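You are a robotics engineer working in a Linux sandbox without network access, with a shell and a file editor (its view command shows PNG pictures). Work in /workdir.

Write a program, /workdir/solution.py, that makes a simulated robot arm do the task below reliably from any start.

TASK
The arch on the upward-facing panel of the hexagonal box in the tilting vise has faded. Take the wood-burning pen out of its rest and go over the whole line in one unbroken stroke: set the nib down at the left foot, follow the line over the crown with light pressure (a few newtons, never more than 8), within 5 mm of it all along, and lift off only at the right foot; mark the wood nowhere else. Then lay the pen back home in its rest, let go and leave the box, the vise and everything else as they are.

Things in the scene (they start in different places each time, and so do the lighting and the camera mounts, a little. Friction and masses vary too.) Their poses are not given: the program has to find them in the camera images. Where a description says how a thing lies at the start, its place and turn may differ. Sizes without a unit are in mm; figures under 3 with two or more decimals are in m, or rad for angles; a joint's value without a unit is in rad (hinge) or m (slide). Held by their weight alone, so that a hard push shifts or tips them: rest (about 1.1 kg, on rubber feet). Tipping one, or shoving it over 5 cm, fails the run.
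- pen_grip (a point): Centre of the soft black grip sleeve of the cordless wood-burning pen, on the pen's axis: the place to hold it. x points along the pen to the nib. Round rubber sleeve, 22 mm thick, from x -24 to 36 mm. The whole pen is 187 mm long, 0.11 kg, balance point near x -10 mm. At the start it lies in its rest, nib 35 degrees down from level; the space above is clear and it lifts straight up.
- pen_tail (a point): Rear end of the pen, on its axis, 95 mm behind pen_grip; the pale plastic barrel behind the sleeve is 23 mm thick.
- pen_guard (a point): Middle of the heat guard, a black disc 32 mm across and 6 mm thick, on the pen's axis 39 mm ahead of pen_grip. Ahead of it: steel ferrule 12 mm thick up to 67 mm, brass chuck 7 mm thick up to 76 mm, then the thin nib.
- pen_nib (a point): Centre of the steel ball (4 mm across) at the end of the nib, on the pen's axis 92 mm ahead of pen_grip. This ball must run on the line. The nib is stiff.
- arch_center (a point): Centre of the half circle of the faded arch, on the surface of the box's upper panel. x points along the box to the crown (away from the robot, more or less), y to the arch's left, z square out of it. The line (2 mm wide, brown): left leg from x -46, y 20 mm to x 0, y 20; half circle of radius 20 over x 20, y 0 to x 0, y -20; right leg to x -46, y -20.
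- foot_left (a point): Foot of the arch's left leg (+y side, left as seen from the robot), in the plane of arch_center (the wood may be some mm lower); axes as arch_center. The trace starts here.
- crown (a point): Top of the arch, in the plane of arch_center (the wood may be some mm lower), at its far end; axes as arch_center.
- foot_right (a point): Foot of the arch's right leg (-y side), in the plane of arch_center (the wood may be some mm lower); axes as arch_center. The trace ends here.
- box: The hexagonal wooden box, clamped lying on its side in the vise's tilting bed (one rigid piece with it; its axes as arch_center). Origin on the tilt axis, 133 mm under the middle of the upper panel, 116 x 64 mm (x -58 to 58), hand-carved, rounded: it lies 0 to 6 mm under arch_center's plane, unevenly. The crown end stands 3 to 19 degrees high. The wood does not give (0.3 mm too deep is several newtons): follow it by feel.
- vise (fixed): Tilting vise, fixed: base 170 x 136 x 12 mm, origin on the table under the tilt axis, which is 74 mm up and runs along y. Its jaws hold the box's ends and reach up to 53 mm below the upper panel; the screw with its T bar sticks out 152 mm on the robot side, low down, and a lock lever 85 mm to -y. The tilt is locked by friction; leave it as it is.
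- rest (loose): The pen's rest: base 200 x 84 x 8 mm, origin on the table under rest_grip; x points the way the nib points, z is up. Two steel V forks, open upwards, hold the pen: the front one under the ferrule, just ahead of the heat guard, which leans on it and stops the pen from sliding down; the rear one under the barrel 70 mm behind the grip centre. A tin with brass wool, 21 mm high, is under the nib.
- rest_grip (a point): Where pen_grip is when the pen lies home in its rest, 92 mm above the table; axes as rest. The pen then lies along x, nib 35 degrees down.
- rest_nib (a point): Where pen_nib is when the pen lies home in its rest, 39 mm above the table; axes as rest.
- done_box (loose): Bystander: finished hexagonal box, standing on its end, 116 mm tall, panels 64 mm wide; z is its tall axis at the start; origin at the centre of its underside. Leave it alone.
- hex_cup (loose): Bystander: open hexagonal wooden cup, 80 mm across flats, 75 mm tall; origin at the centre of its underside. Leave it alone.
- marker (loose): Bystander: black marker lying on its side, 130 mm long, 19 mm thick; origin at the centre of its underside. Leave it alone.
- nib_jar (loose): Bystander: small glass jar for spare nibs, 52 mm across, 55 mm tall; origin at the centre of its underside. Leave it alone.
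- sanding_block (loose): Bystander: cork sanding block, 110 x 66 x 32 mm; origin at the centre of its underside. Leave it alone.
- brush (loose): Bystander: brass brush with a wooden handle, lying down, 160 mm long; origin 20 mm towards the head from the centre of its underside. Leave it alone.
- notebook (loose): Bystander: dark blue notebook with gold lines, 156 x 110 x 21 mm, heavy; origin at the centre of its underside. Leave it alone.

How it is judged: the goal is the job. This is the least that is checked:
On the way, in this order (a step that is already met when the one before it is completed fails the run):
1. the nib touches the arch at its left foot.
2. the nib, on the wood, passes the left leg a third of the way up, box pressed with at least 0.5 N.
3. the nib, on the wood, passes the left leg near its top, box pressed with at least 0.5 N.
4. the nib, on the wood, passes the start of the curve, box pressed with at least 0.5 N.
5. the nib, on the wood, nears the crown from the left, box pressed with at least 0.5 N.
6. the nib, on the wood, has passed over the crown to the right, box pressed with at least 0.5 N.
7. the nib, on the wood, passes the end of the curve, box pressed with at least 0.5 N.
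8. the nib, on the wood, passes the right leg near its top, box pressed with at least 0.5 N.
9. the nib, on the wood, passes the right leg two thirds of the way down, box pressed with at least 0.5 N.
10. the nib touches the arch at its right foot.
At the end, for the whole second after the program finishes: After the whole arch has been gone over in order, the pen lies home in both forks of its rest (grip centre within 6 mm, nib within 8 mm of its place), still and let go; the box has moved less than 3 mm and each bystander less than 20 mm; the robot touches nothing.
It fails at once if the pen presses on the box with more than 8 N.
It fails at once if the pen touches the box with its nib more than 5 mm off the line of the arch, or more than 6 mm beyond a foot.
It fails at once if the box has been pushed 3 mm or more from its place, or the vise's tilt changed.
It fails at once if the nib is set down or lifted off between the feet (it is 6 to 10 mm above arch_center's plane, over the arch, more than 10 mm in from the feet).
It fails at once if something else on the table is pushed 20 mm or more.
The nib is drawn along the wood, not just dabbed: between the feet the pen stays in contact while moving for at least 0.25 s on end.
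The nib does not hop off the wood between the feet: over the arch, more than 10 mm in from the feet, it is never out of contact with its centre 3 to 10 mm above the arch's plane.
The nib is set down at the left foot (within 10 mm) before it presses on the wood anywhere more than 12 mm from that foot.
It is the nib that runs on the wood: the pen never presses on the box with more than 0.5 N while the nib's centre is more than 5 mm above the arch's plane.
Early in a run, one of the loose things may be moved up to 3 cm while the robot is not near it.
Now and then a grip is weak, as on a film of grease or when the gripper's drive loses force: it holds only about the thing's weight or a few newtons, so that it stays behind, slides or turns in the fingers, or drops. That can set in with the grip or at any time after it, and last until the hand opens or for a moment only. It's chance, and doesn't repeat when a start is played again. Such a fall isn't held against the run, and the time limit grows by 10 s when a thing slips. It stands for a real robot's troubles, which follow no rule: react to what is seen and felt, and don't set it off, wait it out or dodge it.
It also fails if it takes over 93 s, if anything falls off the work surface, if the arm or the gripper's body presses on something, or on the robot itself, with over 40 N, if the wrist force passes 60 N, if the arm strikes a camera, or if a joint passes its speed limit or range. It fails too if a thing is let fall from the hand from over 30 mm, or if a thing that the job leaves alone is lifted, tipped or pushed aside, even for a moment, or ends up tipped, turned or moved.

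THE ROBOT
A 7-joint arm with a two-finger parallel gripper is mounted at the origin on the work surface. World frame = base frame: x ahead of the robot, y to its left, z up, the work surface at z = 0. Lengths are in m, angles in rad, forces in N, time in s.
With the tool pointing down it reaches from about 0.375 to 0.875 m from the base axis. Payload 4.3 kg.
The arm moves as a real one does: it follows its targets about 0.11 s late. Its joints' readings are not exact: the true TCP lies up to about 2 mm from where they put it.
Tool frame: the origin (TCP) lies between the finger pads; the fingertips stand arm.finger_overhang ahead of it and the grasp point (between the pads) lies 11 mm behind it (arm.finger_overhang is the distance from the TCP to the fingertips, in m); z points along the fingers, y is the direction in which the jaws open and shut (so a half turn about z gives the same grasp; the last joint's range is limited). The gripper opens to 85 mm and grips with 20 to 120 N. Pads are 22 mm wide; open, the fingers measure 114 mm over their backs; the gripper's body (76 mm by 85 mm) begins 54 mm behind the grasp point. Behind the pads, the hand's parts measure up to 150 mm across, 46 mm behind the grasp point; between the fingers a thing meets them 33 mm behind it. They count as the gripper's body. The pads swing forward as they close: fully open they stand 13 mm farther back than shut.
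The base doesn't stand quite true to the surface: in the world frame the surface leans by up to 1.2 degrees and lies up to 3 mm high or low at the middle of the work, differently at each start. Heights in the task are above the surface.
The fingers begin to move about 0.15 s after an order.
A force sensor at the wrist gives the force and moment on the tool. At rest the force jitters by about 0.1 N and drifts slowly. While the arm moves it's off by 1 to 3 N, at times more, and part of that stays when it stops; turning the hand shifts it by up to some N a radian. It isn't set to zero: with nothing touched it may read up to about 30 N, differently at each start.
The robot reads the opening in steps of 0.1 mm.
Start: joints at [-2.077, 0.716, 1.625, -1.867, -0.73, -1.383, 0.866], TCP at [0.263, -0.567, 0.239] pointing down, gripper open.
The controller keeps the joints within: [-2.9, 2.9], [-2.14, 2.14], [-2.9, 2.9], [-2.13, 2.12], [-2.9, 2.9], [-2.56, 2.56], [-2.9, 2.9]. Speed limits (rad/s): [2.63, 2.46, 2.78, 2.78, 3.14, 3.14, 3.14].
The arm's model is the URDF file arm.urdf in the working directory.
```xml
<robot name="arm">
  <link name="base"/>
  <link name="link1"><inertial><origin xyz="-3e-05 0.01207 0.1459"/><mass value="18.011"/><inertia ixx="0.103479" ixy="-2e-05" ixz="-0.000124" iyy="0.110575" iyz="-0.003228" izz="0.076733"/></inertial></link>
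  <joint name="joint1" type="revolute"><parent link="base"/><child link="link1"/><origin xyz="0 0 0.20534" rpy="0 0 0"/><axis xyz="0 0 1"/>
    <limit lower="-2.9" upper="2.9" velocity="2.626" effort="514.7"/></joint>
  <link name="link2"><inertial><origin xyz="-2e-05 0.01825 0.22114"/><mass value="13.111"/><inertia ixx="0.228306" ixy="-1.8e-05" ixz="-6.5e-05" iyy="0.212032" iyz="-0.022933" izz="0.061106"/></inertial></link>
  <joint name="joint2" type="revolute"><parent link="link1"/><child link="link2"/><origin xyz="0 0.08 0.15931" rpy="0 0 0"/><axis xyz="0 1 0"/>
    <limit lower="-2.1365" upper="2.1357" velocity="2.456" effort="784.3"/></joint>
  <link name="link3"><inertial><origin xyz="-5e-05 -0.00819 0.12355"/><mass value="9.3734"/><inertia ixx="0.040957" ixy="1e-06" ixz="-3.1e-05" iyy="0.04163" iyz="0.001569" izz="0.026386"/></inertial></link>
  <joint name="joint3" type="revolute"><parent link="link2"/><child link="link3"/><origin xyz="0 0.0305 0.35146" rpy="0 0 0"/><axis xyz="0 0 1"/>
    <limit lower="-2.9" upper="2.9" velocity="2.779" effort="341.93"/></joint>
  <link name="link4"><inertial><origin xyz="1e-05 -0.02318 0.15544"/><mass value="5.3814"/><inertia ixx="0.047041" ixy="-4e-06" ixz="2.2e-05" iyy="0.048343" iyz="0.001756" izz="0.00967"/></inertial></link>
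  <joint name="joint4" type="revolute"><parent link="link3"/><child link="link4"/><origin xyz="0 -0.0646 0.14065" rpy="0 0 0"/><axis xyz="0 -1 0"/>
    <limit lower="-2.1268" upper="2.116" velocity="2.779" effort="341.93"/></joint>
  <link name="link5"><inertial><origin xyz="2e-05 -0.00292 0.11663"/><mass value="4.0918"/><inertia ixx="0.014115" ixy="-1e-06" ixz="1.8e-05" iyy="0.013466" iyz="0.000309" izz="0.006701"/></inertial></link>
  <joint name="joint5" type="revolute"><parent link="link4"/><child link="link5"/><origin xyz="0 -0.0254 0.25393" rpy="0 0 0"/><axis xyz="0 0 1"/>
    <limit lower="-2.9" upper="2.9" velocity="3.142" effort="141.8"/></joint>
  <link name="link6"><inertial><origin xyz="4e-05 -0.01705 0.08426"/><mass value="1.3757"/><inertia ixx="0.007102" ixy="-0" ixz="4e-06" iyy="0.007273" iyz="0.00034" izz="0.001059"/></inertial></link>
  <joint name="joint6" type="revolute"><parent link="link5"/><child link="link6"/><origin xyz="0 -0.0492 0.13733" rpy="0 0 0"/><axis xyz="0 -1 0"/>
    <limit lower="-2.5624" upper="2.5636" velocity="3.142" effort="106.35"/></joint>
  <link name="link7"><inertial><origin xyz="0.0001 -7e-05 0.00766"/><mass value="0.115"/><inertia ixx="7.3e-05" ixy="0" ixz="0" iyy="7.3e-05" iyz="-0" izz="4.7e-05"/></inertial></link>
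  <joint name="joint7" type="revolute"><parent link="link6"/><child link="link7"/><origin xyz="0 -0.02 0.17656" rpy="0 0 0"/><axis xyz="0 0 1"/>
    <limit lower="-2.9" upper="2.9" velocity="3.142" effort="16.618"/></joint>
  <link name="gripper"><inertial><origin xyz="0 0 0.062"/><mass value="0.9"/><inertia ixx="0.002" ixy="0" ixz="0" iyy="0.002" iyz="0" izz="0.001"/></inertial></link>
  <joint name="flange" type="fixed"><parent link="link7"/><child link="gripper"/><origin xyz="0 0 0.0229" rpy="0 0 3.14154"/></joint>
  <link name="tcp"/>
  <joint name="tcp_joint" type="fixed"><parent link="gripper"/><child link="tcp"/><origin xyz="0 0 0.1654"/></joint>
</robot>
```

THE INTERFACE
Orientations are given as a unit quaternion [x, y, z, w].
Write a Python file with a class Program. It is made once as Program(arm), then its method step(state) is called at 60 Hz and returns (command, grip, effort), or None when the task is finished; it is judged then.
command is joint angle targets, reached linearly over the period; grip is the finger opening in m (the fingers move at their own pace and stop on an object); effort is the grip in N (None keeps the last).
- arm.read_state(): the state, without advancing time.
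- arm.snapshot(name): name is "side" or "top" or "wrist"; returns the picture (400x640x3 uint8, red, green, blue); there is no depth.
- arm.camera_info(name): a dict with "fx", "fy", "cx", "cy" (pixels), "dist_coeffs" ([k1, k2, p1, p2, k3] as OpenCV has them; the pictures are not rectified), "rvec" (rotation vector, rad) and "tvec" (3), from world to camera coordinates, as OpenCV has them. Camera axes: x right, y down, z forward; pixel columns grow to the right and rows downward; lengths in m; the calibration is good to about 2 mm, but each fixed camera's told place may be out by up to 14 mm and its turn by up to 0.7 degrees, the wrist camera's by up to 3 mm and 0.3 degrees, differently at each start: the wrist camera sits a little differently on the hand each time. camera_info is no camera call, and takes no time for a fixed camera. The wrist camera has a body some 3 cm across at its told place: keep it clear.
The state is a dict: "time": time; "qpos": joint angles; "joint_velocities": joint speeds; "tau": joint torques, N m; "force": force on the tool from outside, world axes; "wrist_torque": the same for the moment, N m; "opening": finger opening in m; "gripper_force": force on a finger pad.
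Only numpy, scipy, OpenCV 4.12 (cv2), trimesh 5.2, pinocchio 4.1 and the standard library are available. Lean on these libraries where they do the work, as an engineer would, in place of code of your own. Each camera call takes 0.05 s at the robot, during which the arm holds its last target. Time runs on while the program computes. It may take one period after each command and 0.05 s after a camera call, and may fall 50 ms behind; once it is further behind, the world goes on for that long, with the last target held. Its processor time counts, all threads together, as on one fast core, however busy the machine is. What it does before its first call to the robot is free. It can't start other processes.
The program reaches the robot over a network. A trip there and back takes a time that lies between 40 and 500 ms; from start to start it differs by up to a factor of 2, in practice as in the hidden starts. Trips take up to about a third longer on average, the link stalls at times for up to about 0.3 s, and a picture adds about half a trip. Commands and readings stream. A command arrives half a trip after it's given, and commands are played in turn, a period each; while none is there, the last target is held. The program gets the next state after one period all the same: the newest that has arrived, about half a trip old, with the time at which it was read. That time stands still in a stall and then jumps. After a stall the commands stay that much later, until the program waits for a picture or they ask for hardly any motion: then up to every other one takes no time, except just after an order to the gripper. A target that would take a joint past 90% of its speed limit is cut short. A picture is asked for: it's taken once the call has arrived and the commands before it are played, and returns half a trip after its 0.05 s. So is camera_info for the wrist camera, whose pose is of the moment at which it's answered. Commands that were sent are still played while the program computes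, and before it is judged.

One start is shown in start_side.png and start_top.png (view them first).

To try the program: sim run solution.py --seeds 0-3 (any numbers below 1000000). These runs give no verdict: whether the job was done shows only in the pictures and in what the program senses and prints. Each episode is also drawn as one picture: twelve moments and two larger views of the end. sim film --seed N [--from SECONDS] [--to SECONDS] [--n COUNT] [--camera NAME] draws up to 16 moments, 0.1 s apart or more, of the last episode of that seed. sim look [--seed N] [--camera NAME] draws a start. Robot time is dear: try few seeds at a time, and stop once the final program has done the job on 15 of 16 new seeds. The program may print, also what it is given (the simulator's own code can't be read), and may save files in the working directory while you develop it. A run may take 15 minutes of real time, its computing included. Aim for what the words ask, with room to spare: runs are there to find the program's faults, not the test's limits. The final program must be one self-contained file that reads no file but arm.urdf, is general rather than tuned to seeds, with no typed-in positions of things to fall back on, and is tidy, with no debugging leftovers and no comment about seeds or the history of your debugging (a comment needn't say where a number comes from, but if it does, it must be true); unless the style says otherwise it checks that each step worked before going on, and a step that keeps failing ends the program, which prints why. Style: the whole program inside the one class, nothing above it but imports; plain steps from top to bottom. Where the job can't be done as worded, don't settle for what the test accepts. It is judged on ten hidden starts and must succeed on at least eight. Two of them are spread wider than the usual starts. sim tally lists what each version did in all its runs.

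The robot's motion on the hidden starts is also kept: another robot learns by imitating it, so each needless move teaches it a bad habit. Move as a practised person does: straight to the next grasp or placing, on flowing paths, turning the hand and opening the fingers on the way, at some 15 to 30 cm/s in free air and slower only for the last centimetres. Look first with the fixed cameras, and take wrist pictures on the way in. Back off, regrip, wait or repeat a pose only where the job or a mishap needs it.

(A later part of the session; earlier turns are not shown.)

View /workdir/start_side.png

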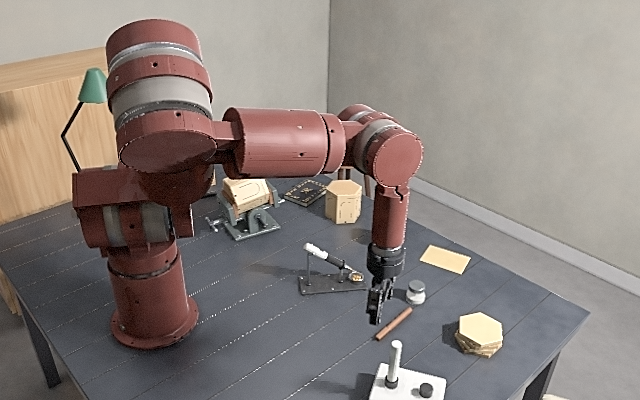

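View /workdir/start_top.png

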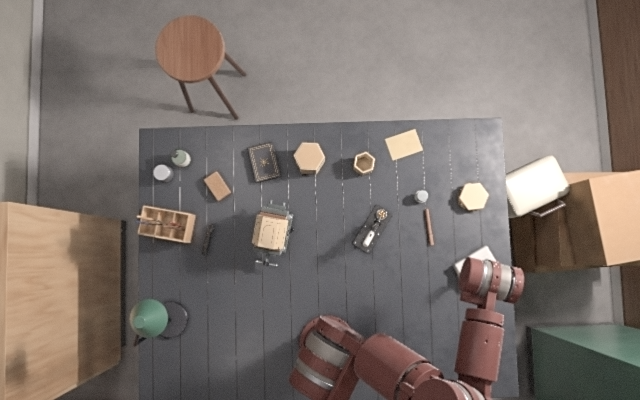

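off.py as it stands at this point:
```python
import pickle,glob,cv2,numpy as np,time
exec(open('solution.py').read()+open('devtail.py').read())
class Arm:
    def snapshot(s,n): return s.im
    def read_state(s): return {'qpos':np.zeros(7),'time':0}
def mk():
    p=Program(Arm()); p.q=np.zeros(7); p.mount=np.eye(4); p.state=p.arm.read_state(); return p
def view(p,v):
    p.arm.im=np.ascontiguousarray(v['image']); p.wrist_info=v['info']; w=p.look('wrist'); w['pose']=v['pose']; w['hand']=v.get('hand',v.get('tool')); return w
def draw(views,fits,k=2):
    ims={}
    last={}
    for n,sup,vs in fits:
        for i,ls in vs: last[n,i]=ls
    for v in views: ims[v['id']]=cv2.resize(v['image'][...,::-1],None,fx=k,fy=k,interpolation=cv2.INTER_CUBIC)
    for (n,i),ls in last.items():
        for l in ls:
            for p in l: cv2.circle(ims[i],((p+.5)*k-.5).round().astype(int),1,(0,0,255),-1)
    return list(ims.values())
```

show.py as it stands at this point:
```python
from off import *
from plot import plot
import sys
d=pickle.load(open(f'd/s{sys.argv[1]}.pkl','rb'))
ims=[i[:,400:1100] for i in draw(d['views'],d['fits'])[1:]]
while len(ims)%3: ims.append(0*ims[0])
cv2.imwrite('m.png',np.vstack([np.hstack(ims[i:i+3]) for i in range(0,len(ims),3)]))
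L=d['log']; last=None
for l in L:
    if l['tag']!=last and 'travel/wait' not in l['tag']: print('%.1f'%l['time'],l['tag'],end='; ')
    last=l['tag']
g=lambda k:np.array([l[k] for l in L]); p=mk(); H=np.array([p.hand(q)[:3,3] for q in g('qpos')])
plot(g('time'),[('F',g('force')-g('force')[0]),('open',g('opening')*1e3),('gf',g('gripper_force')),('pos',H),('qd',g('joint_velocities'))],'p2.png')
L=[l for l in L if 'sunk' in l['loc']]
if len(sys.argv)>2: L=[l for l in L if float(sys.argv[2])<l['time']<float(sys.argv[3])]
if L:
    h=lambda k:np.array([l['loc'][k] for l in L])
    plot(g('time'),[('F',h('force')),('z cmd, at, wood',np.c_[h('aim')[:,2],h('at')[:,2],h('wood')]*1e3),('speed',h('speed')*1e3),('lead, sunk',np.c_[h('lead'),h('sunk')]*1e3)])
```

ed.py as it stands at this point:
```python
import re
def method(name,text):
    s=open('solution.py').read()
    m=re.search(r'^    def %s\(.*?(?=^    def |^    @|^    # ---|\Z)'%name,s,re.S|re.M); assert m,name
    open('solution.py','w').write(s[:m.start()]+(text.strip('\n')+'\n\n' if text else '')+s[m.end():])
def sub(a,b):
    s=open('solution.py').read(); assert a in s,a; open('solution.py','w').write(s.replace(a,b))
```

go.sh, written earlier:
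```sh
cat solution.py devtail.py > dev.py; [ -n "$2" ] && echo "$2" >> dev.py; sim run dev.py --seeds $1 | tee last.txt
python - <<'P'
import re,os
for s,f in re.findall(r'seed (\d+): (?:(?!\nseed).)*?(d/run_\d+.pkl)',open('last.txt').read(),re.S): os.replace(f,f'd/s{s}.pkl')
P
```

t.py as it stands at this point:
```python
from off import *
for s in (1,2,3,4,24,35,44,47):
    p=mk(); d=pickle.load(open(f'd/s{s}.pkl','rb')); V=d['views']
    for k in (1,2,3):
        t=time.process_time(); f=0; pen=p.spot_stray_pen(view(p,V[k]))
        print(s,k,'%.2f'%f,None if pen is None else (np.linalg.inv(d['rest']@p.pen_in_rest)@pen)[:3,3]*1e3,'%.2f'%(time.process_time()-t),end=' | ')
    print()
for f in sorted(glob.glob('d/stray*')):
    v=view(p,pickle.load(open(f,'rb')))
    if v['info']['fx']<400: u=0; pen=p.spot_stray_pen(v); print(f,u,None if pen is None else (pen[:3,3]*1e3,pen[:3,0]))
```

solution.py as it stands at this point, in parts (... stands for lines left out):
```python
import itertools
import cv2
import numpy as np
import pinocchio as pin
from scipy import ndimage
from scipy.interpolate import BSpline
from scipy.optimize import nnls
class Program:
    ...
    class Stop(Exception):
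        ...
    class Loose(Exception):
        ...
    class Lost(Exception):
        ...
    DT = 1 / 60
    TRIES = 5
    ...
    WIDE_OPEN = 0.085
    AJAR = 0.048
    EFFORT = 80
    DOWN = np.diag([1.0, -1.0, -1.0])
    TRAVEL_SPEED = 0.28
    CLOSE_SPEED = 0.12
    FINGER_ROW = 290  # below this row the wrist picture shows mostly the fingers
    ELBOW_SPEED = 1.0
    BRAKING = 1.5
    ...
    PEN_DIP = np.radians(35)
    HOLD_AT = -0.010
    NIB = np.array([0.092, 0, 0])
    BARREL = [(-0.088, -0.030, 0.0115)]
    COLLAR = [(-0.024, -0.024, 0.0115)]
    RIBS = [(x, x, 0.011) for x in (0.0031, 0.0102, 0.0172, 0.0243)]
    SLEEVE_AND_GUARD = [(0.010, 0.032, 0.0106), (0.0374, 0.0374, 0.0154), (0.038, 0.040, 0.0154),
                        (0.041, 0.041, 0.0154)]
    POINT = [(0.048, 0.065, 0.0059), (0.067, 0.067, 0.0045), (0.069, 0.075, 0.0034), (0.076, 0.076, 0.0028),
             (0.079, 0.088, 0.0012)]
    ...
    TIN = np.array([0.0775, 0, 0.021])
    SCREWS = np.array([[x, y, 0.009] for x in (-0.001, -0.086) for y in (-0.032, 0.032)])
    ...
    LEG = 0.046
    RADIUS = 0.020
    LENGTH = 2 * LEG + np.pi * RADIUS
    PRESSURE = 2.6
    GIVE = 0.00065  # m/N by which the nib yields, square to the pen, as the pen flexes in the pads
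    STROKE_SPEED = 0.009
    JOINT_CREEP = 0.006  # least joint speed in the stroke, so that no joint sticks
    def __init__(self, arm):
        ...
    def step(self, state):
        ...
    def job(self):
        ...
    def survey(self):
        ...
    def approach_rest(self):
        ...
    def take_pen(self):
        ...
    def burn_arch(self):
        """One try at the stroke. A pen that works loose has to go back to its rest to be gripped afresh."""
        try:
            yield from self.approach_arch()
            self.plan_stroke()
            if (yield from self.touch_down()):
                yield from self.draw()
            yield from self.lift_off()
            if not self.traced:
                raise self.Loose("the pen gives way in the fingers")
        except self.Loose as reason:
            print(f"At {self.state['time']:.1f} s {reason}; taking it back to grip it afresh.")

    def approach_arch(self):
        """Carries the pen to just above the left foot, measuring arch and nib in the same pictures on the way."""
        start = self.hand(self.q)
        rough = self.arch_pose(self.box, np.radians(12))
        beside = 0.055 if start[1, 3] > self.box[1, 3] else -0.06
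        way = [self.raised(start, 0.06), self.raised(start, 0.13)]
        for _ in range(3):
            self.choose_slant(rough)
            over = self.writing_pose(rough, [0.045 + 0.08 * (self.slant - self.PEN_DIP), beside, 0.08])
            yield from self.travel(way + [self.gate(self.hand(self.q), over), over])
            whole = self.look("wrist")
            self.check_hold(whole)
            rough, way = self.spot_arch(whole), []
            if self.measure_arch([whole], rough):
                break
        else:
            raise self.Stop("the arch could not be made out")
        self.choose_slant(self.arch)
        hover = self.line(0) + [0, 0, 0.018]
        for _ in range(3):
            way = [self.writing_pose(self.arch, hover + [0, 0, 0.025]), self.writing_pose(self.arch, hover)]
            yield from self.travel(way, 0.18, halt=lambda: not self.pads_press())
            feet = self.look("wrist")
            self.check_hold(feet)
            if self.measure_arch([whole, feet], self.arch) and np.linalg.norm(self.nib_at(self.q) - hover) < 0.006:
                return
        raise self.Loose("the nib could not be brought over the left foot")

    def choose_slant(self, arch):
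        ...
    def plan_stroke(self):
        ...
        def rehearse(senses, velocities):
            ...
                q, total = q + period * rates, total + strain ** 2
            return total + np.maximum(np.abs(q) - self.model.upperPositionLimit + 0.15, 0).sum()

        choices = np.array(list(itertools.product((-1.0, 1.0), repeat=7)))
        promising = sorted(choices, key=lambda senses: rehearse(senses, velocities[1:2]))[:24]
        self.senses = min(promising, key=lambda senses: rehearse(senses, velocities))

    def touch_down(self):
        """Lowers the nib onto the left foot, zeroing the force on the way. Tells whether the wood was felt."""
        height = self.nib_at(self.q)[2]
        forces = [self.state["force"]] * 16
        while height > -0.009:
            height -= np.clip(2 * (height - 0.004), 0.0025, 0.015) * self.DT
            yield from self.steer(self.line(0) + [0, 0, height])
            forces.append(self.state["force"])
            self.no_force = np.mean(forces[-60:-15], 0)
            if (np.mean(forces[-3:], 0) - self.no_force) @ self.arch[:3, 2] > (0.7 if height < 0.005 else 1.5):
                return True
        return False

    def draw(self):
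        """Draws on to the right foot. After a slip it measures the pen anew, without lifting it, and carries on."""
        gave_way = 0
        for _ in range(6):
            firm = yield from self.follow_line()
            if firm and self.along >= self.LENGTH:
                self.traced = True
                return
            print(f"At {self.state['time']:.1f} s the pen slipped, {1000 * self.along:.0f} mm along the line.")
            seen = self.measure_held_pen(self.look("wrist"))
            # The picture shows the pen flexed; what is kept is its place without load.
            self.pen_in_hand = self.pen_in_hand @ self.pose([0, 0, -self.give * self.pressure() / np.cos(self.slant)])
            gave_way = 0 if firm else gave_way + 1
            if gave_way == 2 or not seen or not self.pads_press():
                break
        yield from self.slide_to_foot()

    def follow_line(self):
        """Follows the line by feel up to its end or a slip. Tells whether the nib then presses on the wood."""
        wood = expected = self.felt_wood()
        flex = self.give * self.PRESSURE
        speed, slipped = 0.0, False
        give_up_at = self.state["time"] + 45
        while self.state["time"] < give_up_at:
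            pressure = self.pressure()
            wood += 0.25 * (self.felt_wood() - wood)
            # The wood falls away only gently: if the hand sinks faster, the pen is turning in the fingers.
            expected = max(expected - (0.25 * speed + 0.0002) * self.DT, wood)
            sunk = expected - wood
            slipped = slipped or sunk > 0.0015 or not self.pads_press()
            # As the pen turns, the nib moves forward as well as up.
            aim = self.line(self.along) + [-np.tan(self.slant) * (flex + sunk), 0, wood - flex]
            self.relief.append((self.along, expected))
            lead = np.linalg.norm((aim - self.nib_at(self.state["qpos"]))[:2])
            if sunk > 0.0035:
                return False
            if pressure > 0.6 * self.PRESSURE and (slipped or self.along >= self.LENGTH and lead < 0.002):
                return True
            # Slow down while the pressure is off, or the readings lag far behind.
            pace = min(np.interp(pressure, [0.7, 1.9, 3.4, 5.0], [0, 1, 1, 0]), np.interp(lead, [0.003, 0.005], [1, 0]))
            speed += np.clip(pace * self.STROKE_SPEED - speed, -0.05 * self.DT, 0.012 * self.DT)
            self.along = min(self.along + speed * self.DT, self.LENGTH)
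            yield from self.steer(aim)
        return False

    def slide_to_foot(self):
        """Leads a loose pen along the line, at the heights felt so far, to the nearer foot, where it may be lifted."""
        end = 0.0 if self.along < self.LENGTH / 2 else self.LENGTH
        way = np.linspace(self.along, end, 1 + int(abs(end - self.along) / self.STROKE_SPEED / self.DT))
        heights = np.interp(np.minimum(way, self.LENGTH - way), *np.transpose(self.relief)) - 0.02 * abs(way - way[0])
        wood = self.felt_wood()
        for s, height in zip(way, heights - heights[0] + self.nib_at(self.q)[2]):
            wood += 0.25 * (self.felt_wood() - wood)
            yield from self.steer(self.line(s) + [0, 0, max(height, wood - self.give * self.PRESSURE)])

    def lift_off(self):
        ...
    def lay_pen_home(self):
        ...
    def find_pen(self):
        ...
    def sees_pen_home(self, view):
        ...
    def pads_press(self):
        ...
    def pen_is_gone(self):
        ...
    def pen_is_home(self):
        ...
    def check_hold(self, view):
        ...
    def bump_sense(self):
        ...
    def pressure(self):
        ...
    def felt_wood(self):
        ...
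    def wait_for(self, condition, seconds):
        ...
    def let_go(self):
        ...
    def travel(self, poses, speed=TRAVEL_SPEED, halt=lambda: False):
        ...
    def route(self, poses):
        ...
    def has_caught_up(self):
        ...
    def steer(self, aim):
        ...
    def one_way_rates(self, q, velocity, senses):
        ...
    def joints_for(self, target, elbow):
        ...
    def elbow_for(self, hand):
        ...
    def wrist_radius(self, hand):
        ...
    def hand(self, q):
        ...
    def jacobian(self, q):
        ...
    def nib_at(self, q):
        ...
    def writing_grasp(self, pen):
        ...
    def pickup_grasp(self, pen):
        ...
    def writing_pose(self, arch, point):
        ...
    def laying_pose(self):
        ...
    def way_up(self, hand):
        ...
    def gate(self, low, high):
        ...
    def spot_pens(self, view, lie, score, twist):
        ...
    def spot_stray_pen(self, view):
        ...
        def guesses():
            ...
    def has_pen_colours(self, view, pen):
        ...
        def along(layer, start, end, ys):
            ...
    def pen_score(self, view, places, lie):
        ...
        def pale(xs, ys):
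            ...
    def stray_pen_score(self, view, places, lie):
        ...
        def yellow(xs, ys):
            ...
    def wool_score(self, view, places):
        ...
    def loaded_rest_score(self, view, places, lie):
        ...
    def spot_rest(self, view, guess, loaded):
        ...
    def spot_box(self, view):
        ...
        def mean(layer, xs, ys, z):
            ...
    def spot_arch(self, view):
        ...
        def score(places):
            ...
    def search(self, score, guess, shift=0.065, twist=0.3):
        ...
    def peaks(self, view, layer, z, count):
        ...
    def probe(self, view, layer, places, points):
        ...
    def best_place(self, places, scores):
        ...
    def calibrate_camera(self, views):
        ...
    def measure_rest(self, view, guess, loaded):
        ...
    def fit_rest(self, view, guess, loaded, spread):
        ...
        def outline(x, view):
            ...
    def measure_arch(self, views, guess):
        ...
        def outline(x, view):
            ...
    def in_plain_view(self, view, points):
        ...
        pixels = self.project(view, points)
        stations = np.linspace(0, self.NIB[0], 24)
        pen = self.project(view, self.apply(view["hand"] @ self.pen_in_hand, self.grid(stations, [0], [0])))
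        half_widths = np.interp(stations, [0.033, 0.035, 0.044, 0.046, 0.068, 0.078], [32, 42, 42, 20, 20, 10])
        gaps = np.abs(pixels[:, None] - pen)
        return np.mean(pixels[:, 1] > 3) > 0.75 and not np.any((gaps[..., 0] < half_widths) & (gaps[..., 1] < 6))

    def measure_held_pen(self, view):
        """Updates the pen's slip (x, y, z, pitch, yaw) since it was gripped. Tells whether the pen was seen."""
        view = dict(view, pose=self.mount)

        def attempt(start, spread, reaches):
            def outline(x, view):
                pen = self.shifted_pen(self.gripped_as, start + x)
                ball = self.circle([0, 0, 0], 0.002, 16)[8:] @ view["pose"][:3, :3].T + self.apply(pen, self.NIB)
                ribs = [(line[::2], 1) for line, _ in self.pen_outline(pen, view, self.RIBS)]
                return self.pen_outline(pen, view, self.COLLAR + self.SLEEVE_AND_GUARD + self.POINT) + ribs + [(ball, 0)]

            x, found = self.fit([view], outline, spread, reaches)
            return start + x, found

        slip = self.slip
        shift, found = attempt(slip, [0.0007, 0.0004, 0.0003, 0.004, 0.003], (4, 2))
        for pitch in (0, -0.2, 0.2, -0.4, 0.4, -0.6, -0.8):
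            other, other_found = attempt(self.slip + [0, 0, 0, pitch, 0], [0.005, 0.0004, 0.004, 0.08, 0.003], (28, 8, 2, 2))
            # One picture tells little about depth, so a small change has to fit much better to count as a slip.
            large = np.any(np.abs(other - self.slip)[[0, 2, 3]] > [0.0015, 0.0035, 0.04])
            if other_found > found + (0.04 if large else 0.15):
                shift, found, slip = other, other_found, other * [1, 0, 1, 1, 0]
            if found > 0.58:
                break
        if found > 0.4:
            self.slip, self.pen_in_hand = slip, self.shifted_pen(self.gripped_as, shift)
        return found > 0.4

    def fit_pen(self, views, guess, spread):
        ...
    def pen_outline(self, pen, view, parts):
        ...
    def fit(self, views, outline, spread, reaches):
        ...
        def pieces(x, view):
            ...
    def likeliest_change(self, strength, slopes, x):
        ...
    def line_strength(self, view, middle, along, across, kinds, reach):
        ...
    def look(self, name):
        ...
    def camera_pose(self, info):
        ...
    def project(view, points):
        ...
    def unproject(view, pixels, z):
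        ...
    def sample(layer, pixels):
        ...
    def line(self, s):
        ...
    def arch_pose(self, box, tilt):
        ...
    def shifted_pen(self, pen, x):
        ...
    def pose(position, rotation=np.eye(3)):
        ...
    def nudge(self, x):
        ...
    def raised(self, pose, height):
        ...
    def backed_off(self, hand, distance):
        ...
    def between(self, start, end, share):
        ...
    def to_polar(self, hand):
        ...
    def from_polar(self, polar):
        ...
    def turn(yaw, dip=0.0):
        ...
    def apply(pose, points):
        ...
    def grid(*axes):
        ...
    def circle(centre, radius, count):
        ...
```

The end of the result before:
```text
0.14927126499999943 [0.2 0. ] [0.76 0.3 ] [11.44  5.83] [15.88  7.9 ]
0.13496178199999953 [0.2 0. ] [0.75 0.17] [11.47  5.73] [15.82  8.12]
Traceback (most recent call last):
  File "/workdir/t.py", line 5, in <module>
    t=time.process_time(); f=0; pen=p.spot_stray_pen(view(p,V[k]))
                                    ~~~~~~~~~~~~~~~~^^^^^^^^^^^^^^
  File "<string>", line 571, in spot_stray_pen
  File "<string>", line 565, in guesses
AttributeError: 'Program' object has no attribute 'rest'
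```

```bash
cd /workdir; sed -i "s/V=d\['views'\]$/V=d['views']; p.rest=d['rest']/" t.py; python t.py;  bash go.sh 5 "FAULT=('approach_arch',1.3,0.4,0.03,False)"; bash go.sh 6 "FAULT=('approach_arch',0.15,0.5,0.024,False)"; bash go.sh 3 "FAULT=('follow_line',4,99,0.0219,True)"
```

```text
1 1 0.00 [ 0.24 -0.91  0.88] 0.06 | 1 2 0.00 [-0.14  0.37  2.55] 0.06 | 1 3 0.00 None 0.90 | 
2 1 0.00 [-0.72 -1.12  3.02] 0.08 | 2 2 0.00 [-0.08  0.24  2.26] 0.08 | 2 3 0.00 None 0.89 | 
3 1 0.00 [-3.04  0.82  5.28] 0.07 | 3 2 0.00 [-0.6   0.01  0.36] 0.07 | 3 3 0.00 None 0.83 | 
4 1 0.00 [-2.08  0.19  3.99] 0.05 | 4 2 0.00 [-113.88  225.28 -182.55] 0.92 | 4 3 0.00 None 0.93 | 
24 1 0.00 [-1.03  0.7   2.48] 0.07 | 24 2 0.00 None 0.85 | 24 3 0.00 None 0.83 | 
35 1 0.00 [0.12 1.41 3.52] 0.07 | 35 2 0.00 None 0.84 | 35 3 0.00 None 0.94 | 
44 1 0.00 [-1.33 -1.34  1.15] 0.07 | 44 2 0.00 None 0.76 | 44 3 0.00 None 1.07 | 
47 1 0.00 [-0.86 -0.72 -1.76] 0.07 | 47 2 0.00 None 0.92 | 47 3 0.00 None 0.89 | 
d/stray_5176_3.pkl 0 (array([517.75,  74.49,  13.38]), array([ 0.89, -0.45,  0.03]))
d/stray_5176_5.pkl 0 (array([516.89,  74.52,  13.35]), array([ 0.9 , -0.44,  0.01]))
d/stray_5176_6.pkl 0 (array([515.89,  74.49,  15.09]), array([ 0.9 , -0.45,  0.01]))
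d/stray_5176_7.pkl 0 None
d/stray_5176_8.pkl 0 None
seed 5: ran (31.24 s, 0.42 s of it while the program computed)
  peaks (forces smoothed over 0.04 s; joint_speed as a share of its limit): {'wrist_N': 21.72, 'joint_speed': 0.35}
  printed:
    At 10.2 s the pen has slipped out of the fingers; looking for it.
    Stopped: the arch could not be made out.
    pen off home [-0.33 -0.    0.  ] slip [0. 0. 0. 0. 0.] weak pad ticks 56
    rest:0.82 came:0.78 rest:0.83 pen:0.45 pen:0.84 pen:0.72 rest:0.70 atte:0.54 atte:0.71 rest:0.94 pen:0.72 atte:0.79 atte:0.79 arch:1.00 atte:0.76 atte:0.81 arch:0.90 atte:0.80 atte:0.81 arch:0.90
    d/run_5176.pkl
seed 5 drawn, picture: /workdir/pics/film_21_5.png
1 run
seed 6: ran (48.13 s, 0.29 s of it while the program computed)
  peaks (forces smoothed over 0.04 s; joint_speed as a share of its limit): {'wrist_N': 8.56, 'joint_speed': 0.48}
  printed:
    At 7.7 s the pen has slipped out of the fingers; looking for it.
    Done: the arch is traced and the pen is home.
    stroke 21.4-40.9 Fn min 1.1 |F| max 4.6 wood -1.4 [-1.6 1.8] sunk 0.2 rot [-4.39  7.51 -1.14] tilt 18.3
    pen off home [-0.04 -0.03  0.58] slip [0. 0. 0. 0. 0.] weak pad ticks 83
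    rest:0.90 came:0.77 rest:0.87 pen:0.83 rest:0.83 pen:0.87 atte:0.68 atte:0.70 arch:1.00 atte:0.65 atte:0.68 arch:1.00 rest:0.79 atte:0.75 atte:0.77 rest:0.90 pen:0.86
    d/run_30304.pkl
seed 6 drawn, picture: /workdir/pics/film_22_6.png
1 run
seed 3: ran (13.46 s, 0.34 s of it while the program computed)
  peaks (forces smoothed over 0.04 s; joint_speed as a share of its limit): {'wrist_N': 8.61, 'joint_speed': 0.34}
  printed:
    Stopped: the arch could not be made out.
    pen off home [ 0.  0. -0.] slip [0. 0. 0. 0. 0.] weak pad ticks 0
    rest:0.49 rest:0.76 came:0.77 rest:0.85 atte:0.82 atte:0.84 arch:0.90 atte:0.78 atte:0.79 arch:0.94 atte:0.74 atte:0.80 arch:0.91
    d/run_8890.pkl
seed 3 drawn, picture: /workdir/pics/film_23_3.png
1 run
```

```bash
cd /workdir; python - <<'E'
from off import *
o=[]
for s in (3,5):
    d=pickle.load(open(f'd/s{s}.pkl','rb')); D=draw(d['views'],d['fits'],2); o.append(np.hstack([x[:500,600:1200] for x in D[-3:]]))
d=pickle.load(open(f'd/s6.pkl','rb')); D=draw(d['views'],d['fits'],2); o.append(np.hstack([x[:500,300:900] for x in D[-5:-2]]))
cv2.imwrite('m.png',np.vstack(o))
E
cp m.png ma.png; python show.py 5
```

View /workdir/ma.png

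View /workdir/p2.png

```text
0.0 approach_rest/travel; 4.8 approach_rest/travel; 6.1 take_pen/travel; 7.3 take_pen/wait_for; 7.7 burn_arch/approach_arch/travel; 10.2 find_pen/let_go/wait_for; 10.7 find_pen/travel; 11.6 find_pen/travel; 13.8 take_pen/travel; 16.5 take_pen/wait_for; 17.0 lay_pen_home/travel; 19.9 lay_pen_home/travel; 21.2 lay_pen_home/let_go/wait_for; 21.6 lay_pen_home/travel; 22.7 take_pen/travel; 24.0 take_pen/wait_for; 24.5 burn_arch/approach_arch/travel; 27.7 burn_arch/approach_arch/travel; 28.8 burn_arch/approach_arch/travel; 29.6 ;
```

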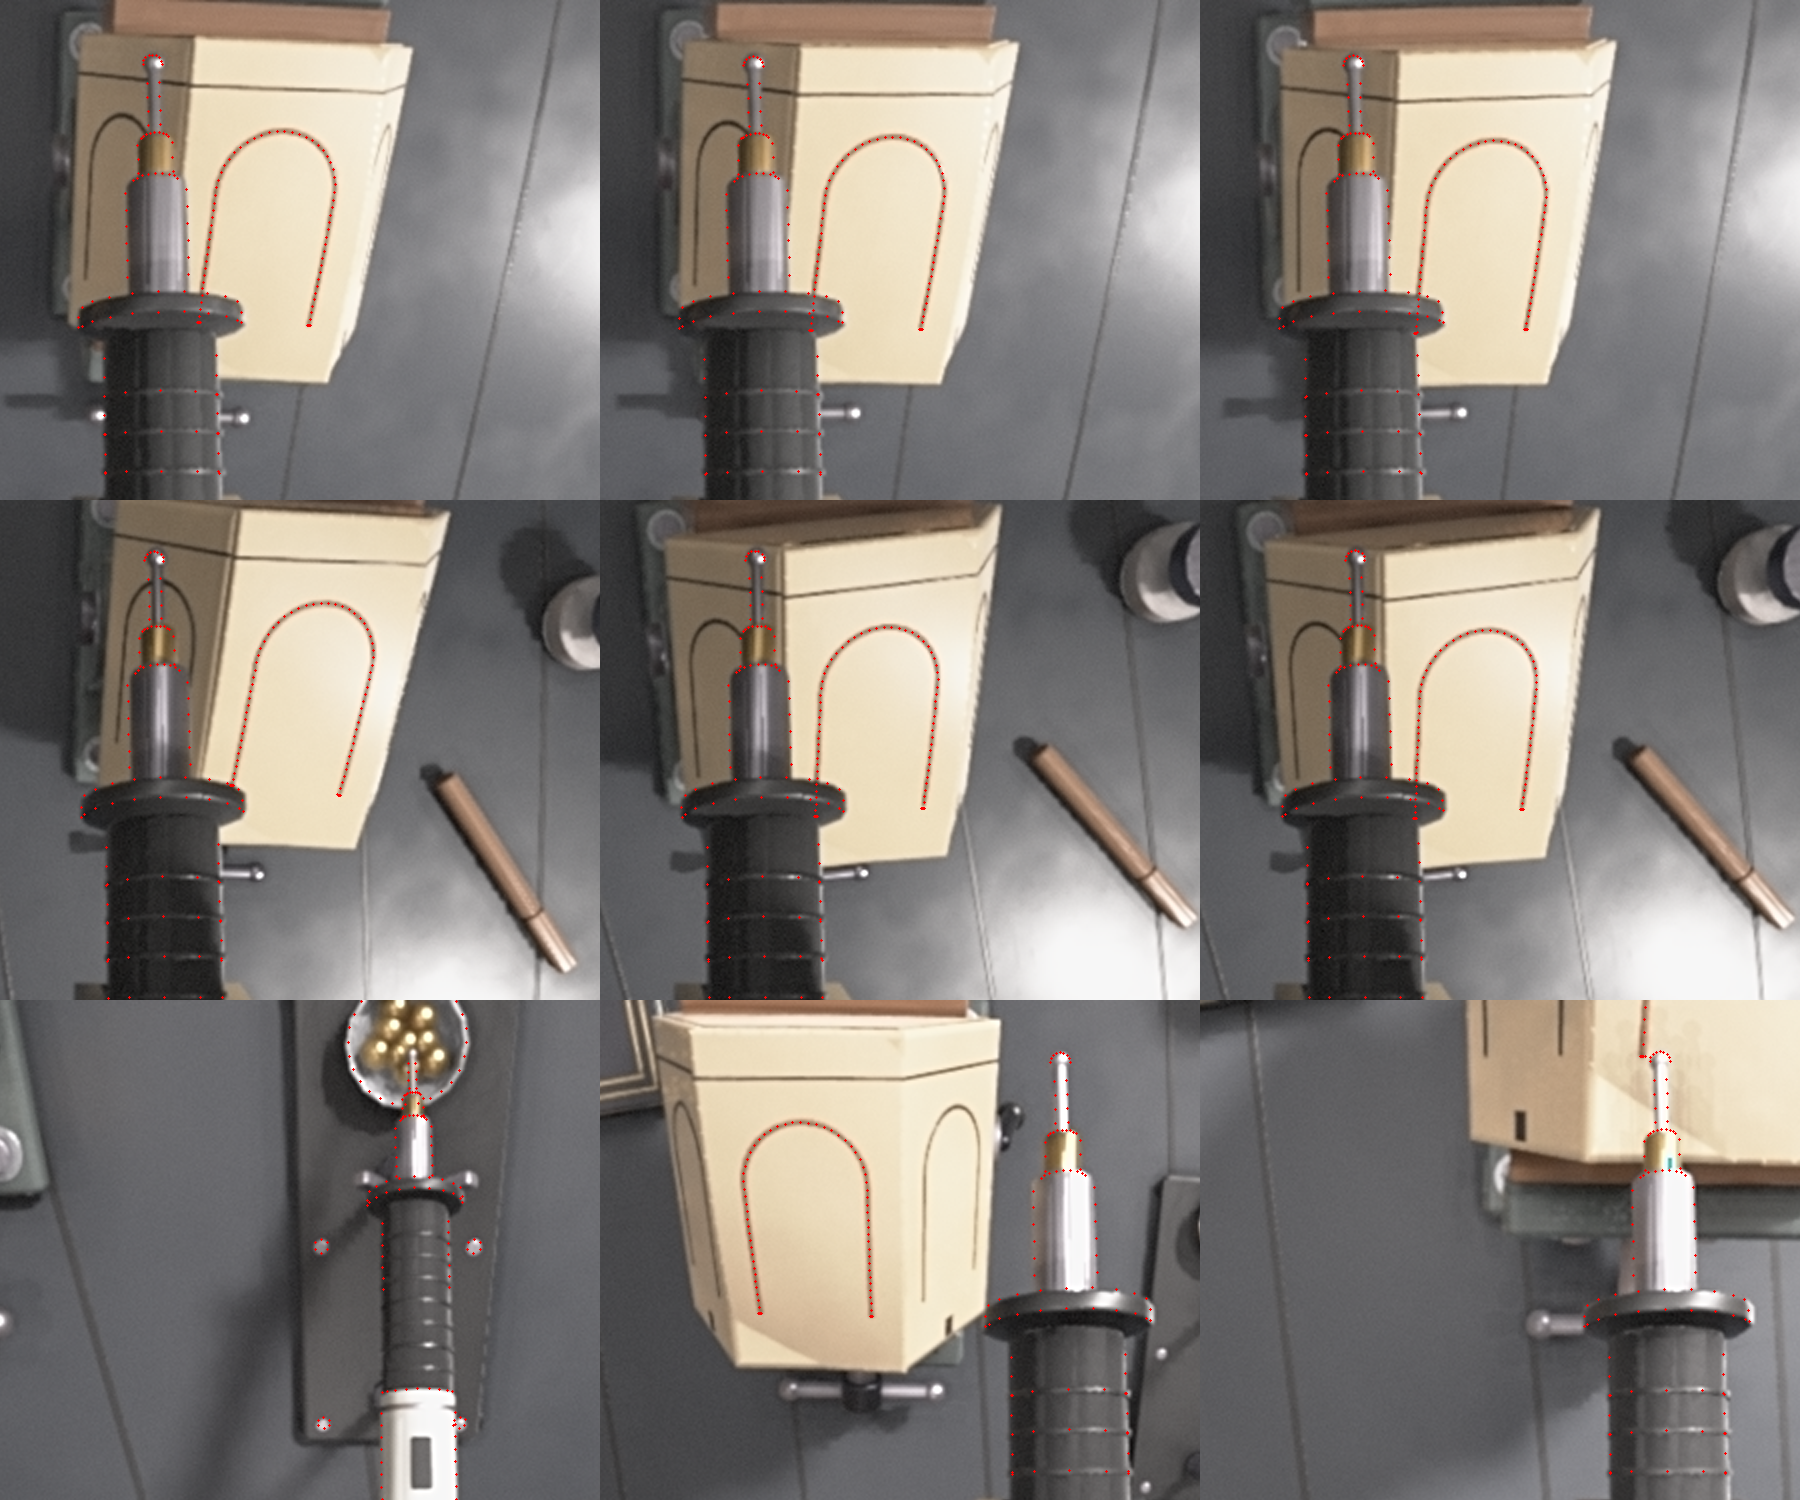

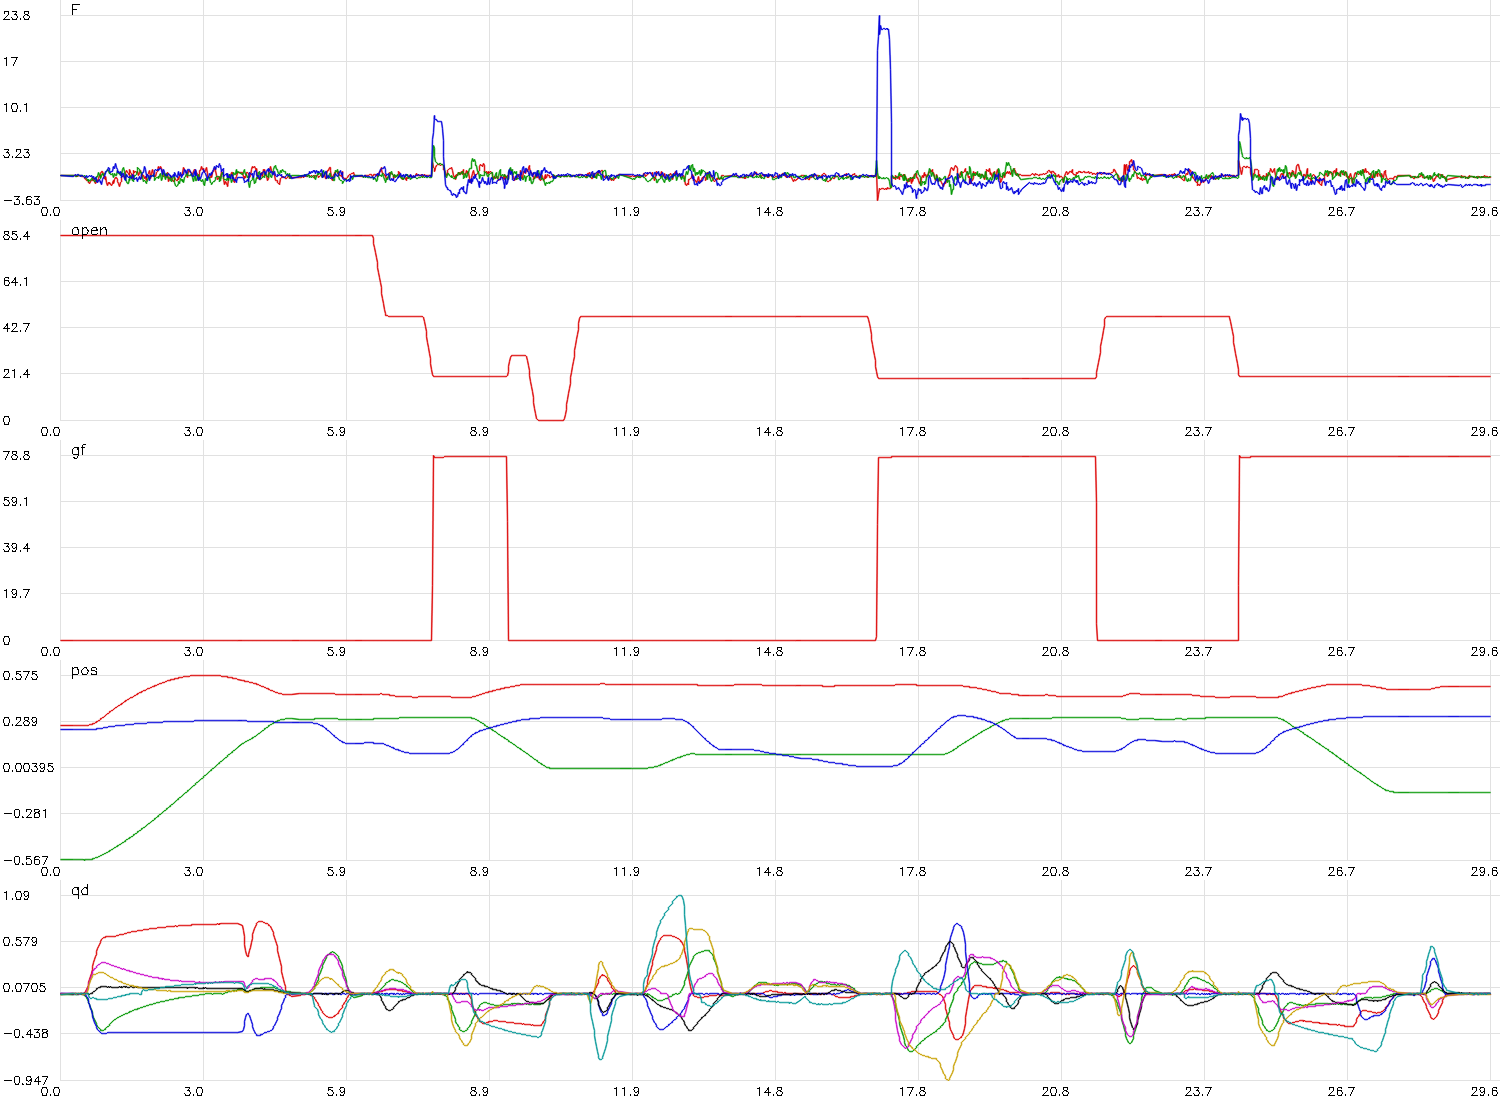

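```bash
cd /workdir; python - <<'E'
from ed import *
sub("0.055 if start[1, 3] > self.box[1, 3] else -0.06","0.072 if start[1, 3] > self.box[1, 3] else -0.055")
sub("[0.045 + 0.08 * (self.slant - self.PEN_DIP), beside, 0.08]","[0.032 + 0.1 * (self.slant - self.PEN_DIP), beside, 0.08]")
sub("            rough, way = self.spot_arch(whole), []\n","            rough = self.spot_arch(whole)\n")
sub('''            if self.measure_arch([whole], rough):
                break
''','''            if self.measure_arch([whole], rough):
                break
            way, beside = [], 1.15 * beside
''')
method('touch_down','''
    def touch_down(self):
        """Sets the nib on the left foot, measuring the pen anew if it may have slipped. Tells whether it is down."""
        for lowest in (-0.005, -0.009, -0.009):
            touched, slipped = yield from self.lower_nib(lowest)
            if touched and not slipped and self.felt_wood() < 0.004:
                return True
            if not self.remeasure_pen() or not self.pads_press():
                return False
            if touched:
                return True
        return False

    def lower_nib(self, lowest):
        """Lowers the nib, zeroing the force on the way. Tells whether it touched and whether the pads slackened."""
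        height, slackened = self.nib_at(self.q)[2], False
        self.no_force = self.state["force"]
        forces = [self.no_force] * 16
        while height > lowest and not (slackened and self.pads_press()):
            height -= np.clip(2 * (height - 0.003), 0.0025, 0.015) * self.DT
            yield from self.steer(self.line(0) + [0, 0, height])
            slackened = slackened or not self.pads_press()
            forces.append(self.state["force"])
            self.no_force = np.mean(forces[-60:-15], 0)
            if (np.mean(forces[-3:], 0) - self.no_force) @ self.arch[:3, 2] > (0.7 if height < 0.004 else 1.5):
                return True, slackened
        return False, slackened

    def remeasure_pen(self):
        """Measures the pen where it stands, allowing for its flexing under load. Tells whether it was seen."""
        seen = self.measure_held_pen(self.look("wrist"), slipped=True)
        self.pen_in_hand = self.pen_in_hand @ self.pose([0, 0, -self.give * self.pressure() / np.cos(self.slant)])
        return seen
''')
s=open('solution.py').read()
i=s.index('            seen = self.measure_held_pen(self.look("wrist"))\n'); j=s.index('            gave_way = 0 if')
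s=s[:i]+s[j:]; s=s.replace("if gave_way == 2 or not seen or not self.pads_press():","if not self.remeasure_pen() or not self.pads_press() or gave_way == 2:")
open('solution.py','w').write(s)
sub("def measure_held_pen(self, view):","def measure_held_pen(self, view, slipped=False):")
sub("(0.04 if large else 0.15)","(0.04 if large or slipped else 0.15)")
sub("        wood = expected = self.felt_wood()\n","        wood = self.felt_wood()\n        expected = min(wood, self.relief[-1][1]) if self.relief else wood\n")
sub('''            expected = max(expected - (0.25 * speed + 0.0002) * self.DT, wood)
            sunk = expected - wood
''','''            expected -= (0.25 * speed + 0.0002) * self.DT
            if pressure > 0.7:
                expected = max(expected, wood)
            sunk = max(expected - wood, 0)
''')
E
bash go.sh 3 "FAULT=('follow_line',4,99,0.0219,True)"; bash go.sh 5 "FAULT=('lower_nib',1.5,0.12,0.0222,False)"; python show.py 3; sim film --seed 3 --from 19 --to 34 --n 12 --camera wrist
```

```text
seed 3: ran (30.22 s, 0.72 s of it while the program computed)
  peaks (forces smoothed over 0.04 s; joint_speed as a share of its limit): {'wrist_N': 8.43, 'joint_speed': 0.36}
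  printed:
    At 20.7 s the pen slipped, 35 mm along the line.
    At 25.4 s the pen gives way in the fingers; taking it back to grip it afresh.
    Stopped: the pen has turned too far in the fingers to be laid in its rest.
    stroke 15.6-20.6 Fn min -0.3 |F| max 4.3 wood -1.1 [-3.0 0.9] sunk 3.4 rot [ 1.77  1.36 -0.3 ] tilt 14.5
    pen off home [0. 0. 0.] slip [    5.44     0.      -2.58 -1087.15     0.  ] weak pad ticks 0
    rest:0.50 rest:0.76 came:0.79 rest:0.83 atte:0.78 atte:0.80 arch:1.00 atte:0.77 atte:0.79 arch:1.00 atte:0.18 atte:0.23 atte:0.23 atte:0.25 atte:0.25 atte:0.21 atte:0.21 atte:0.20 rest:0.84 atte:0.24 atte:0.37 atte:0.30 atte:0.32 atte:0.23 atte:0.29 atte:0.24 atte:0.63
    d/run_8890.pkl
seed 3 drawn, picture: /workdir/pics/film_24_3.png
1 run
seed 5: ran (18.02 s, 0.49 s of it while the program computed)
  peaks (forces smoothed over 0.04 s; joint_speed as a share of its limit): {'wrist_N': 8.29, 'joint_speed': 0.32}
  printed:
    At 14.7 s the pen has slipped out of the fingers; looking for it.
    Stopped: the pen has fallen too close to the vise to be picked up.
    rest:0.81 came:0.77 rest:0.78 atte:0.68 atte:0.68 arch:1.00 atte:0.80 atte:0.81 arch:0.86 atte:0.34 atte:0.46 atte:0.48 atte:0.44 atte:0.41 atte:0.42 atte:0.33 atte:0.26 pen:0.00 pen:0.79
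    d/run_5176.pkl
seed 5 drawn, picture: /workdir/pics/film_25_5.png
1 run
0.0 approach_rest/travel; 3.8 approach_rest/travel; 5.3 take_pen/travel; 6.6 take_pen/wait_for; 7.0 burn_arch/approach_arch/travel; 9.9 burn_arch/approach_arch/travel; 11.5 burn_arch/touch_down/lower_nib/steer; 15.6 burn_arch/draw/follow_line/steer; 20.7 burn_arch/draw/slide_to_foot/steer; 25.0 burn_arch/lift_off/steer; 25.4 lay_pen_home/travel; 28.5 ; picture: /workdir/pics/part_2_3.png
```

View /workdir/pics/part_2_3.png

```bash
cd /workdir; python - <<'E'
from off import *
d=pickle.load(open('d/s3.pkl','rb'))
print([(round(l['time'],1),round(l['opening']*1e3,1)) for l in d['log'] if l['time']>19.3][::40])
d=pickle.load(open('d/s5.pkl','rb'))
print([(round(l['time'],2),round(l['opening']*1e3,1),round(l['gripper_force'],1)) for l in d['log'] if l['hold'] and l['gripper_force']<75][:22])
d=pickle.load(open('d/s44.pkl','rb'))
print([(round(l['time'],2),round(l['opening']*1e3,1),round(l['gripper_force'],1)) for l in d['log'] if l['hold'] and l['gripper_force']<75][:22])
D=[draw(d['views'],d['fits'],1)[k][:,200:560] for d,k in [(pickle.load(open(f'd/s{s}.pkl','rb')),k) for s,k in ((3,5),(3,6),(5,4),(5,5),(4,6))]]; cv2.imwrite('m.png',np.hstack(D))
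E
```

View /workdir/m.png

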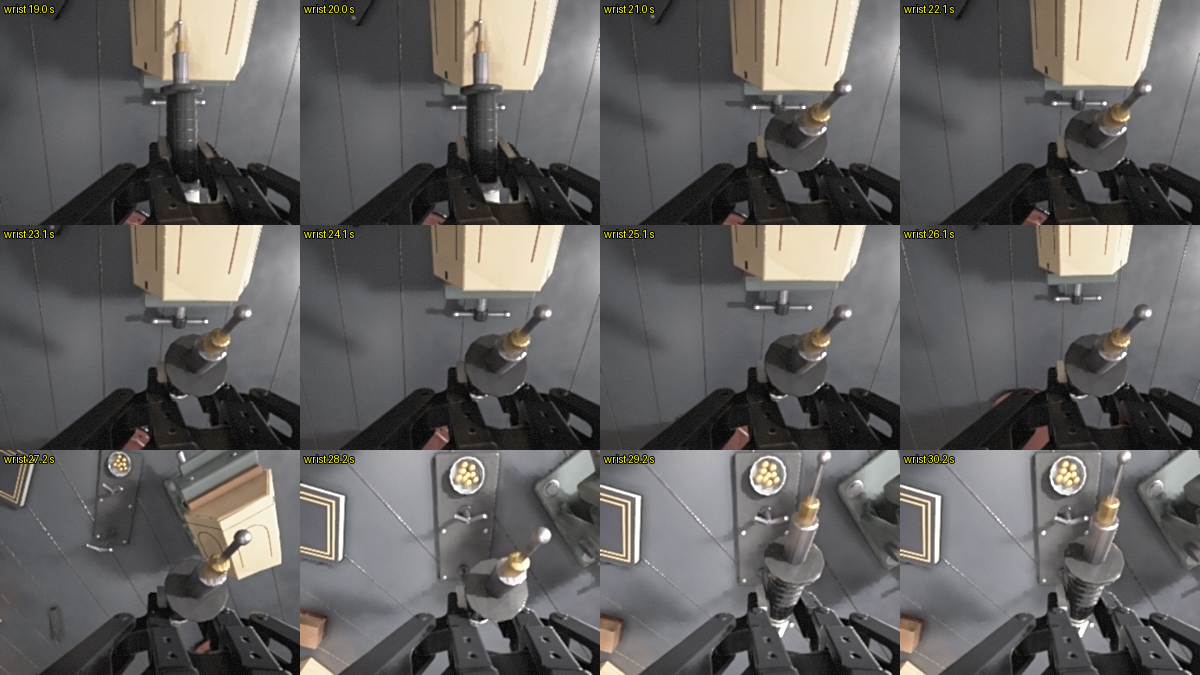

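```text
[(19.3, 19.9), (20.0, 21.9), (20.7, 21.9), (21.7, 21.9), (22.4, 21.9), (23.0, 21.9), (23.7, 21.9), (24.4, 21.9), (25.1, 21.9), (25.7, 21.9), (26.4, 21.9), (27.0, 21.9), (27.7, 21.9), (28.4, 22.0)]
[(14.26, 20.5, 50.3), (14.28, 21.7, 8.3), (14.29, 22.1, 0.0), (14.31, 22.2, 0.0)]
[(8.16, 20.7, 40.7), (8.18, 21.2, 25.1), (8.19, 21.5, 13.5), (8.21, 21.5, 10.9), (8.22, 21.6, 8.4), (8.24, 21.6, 8.1)]
```

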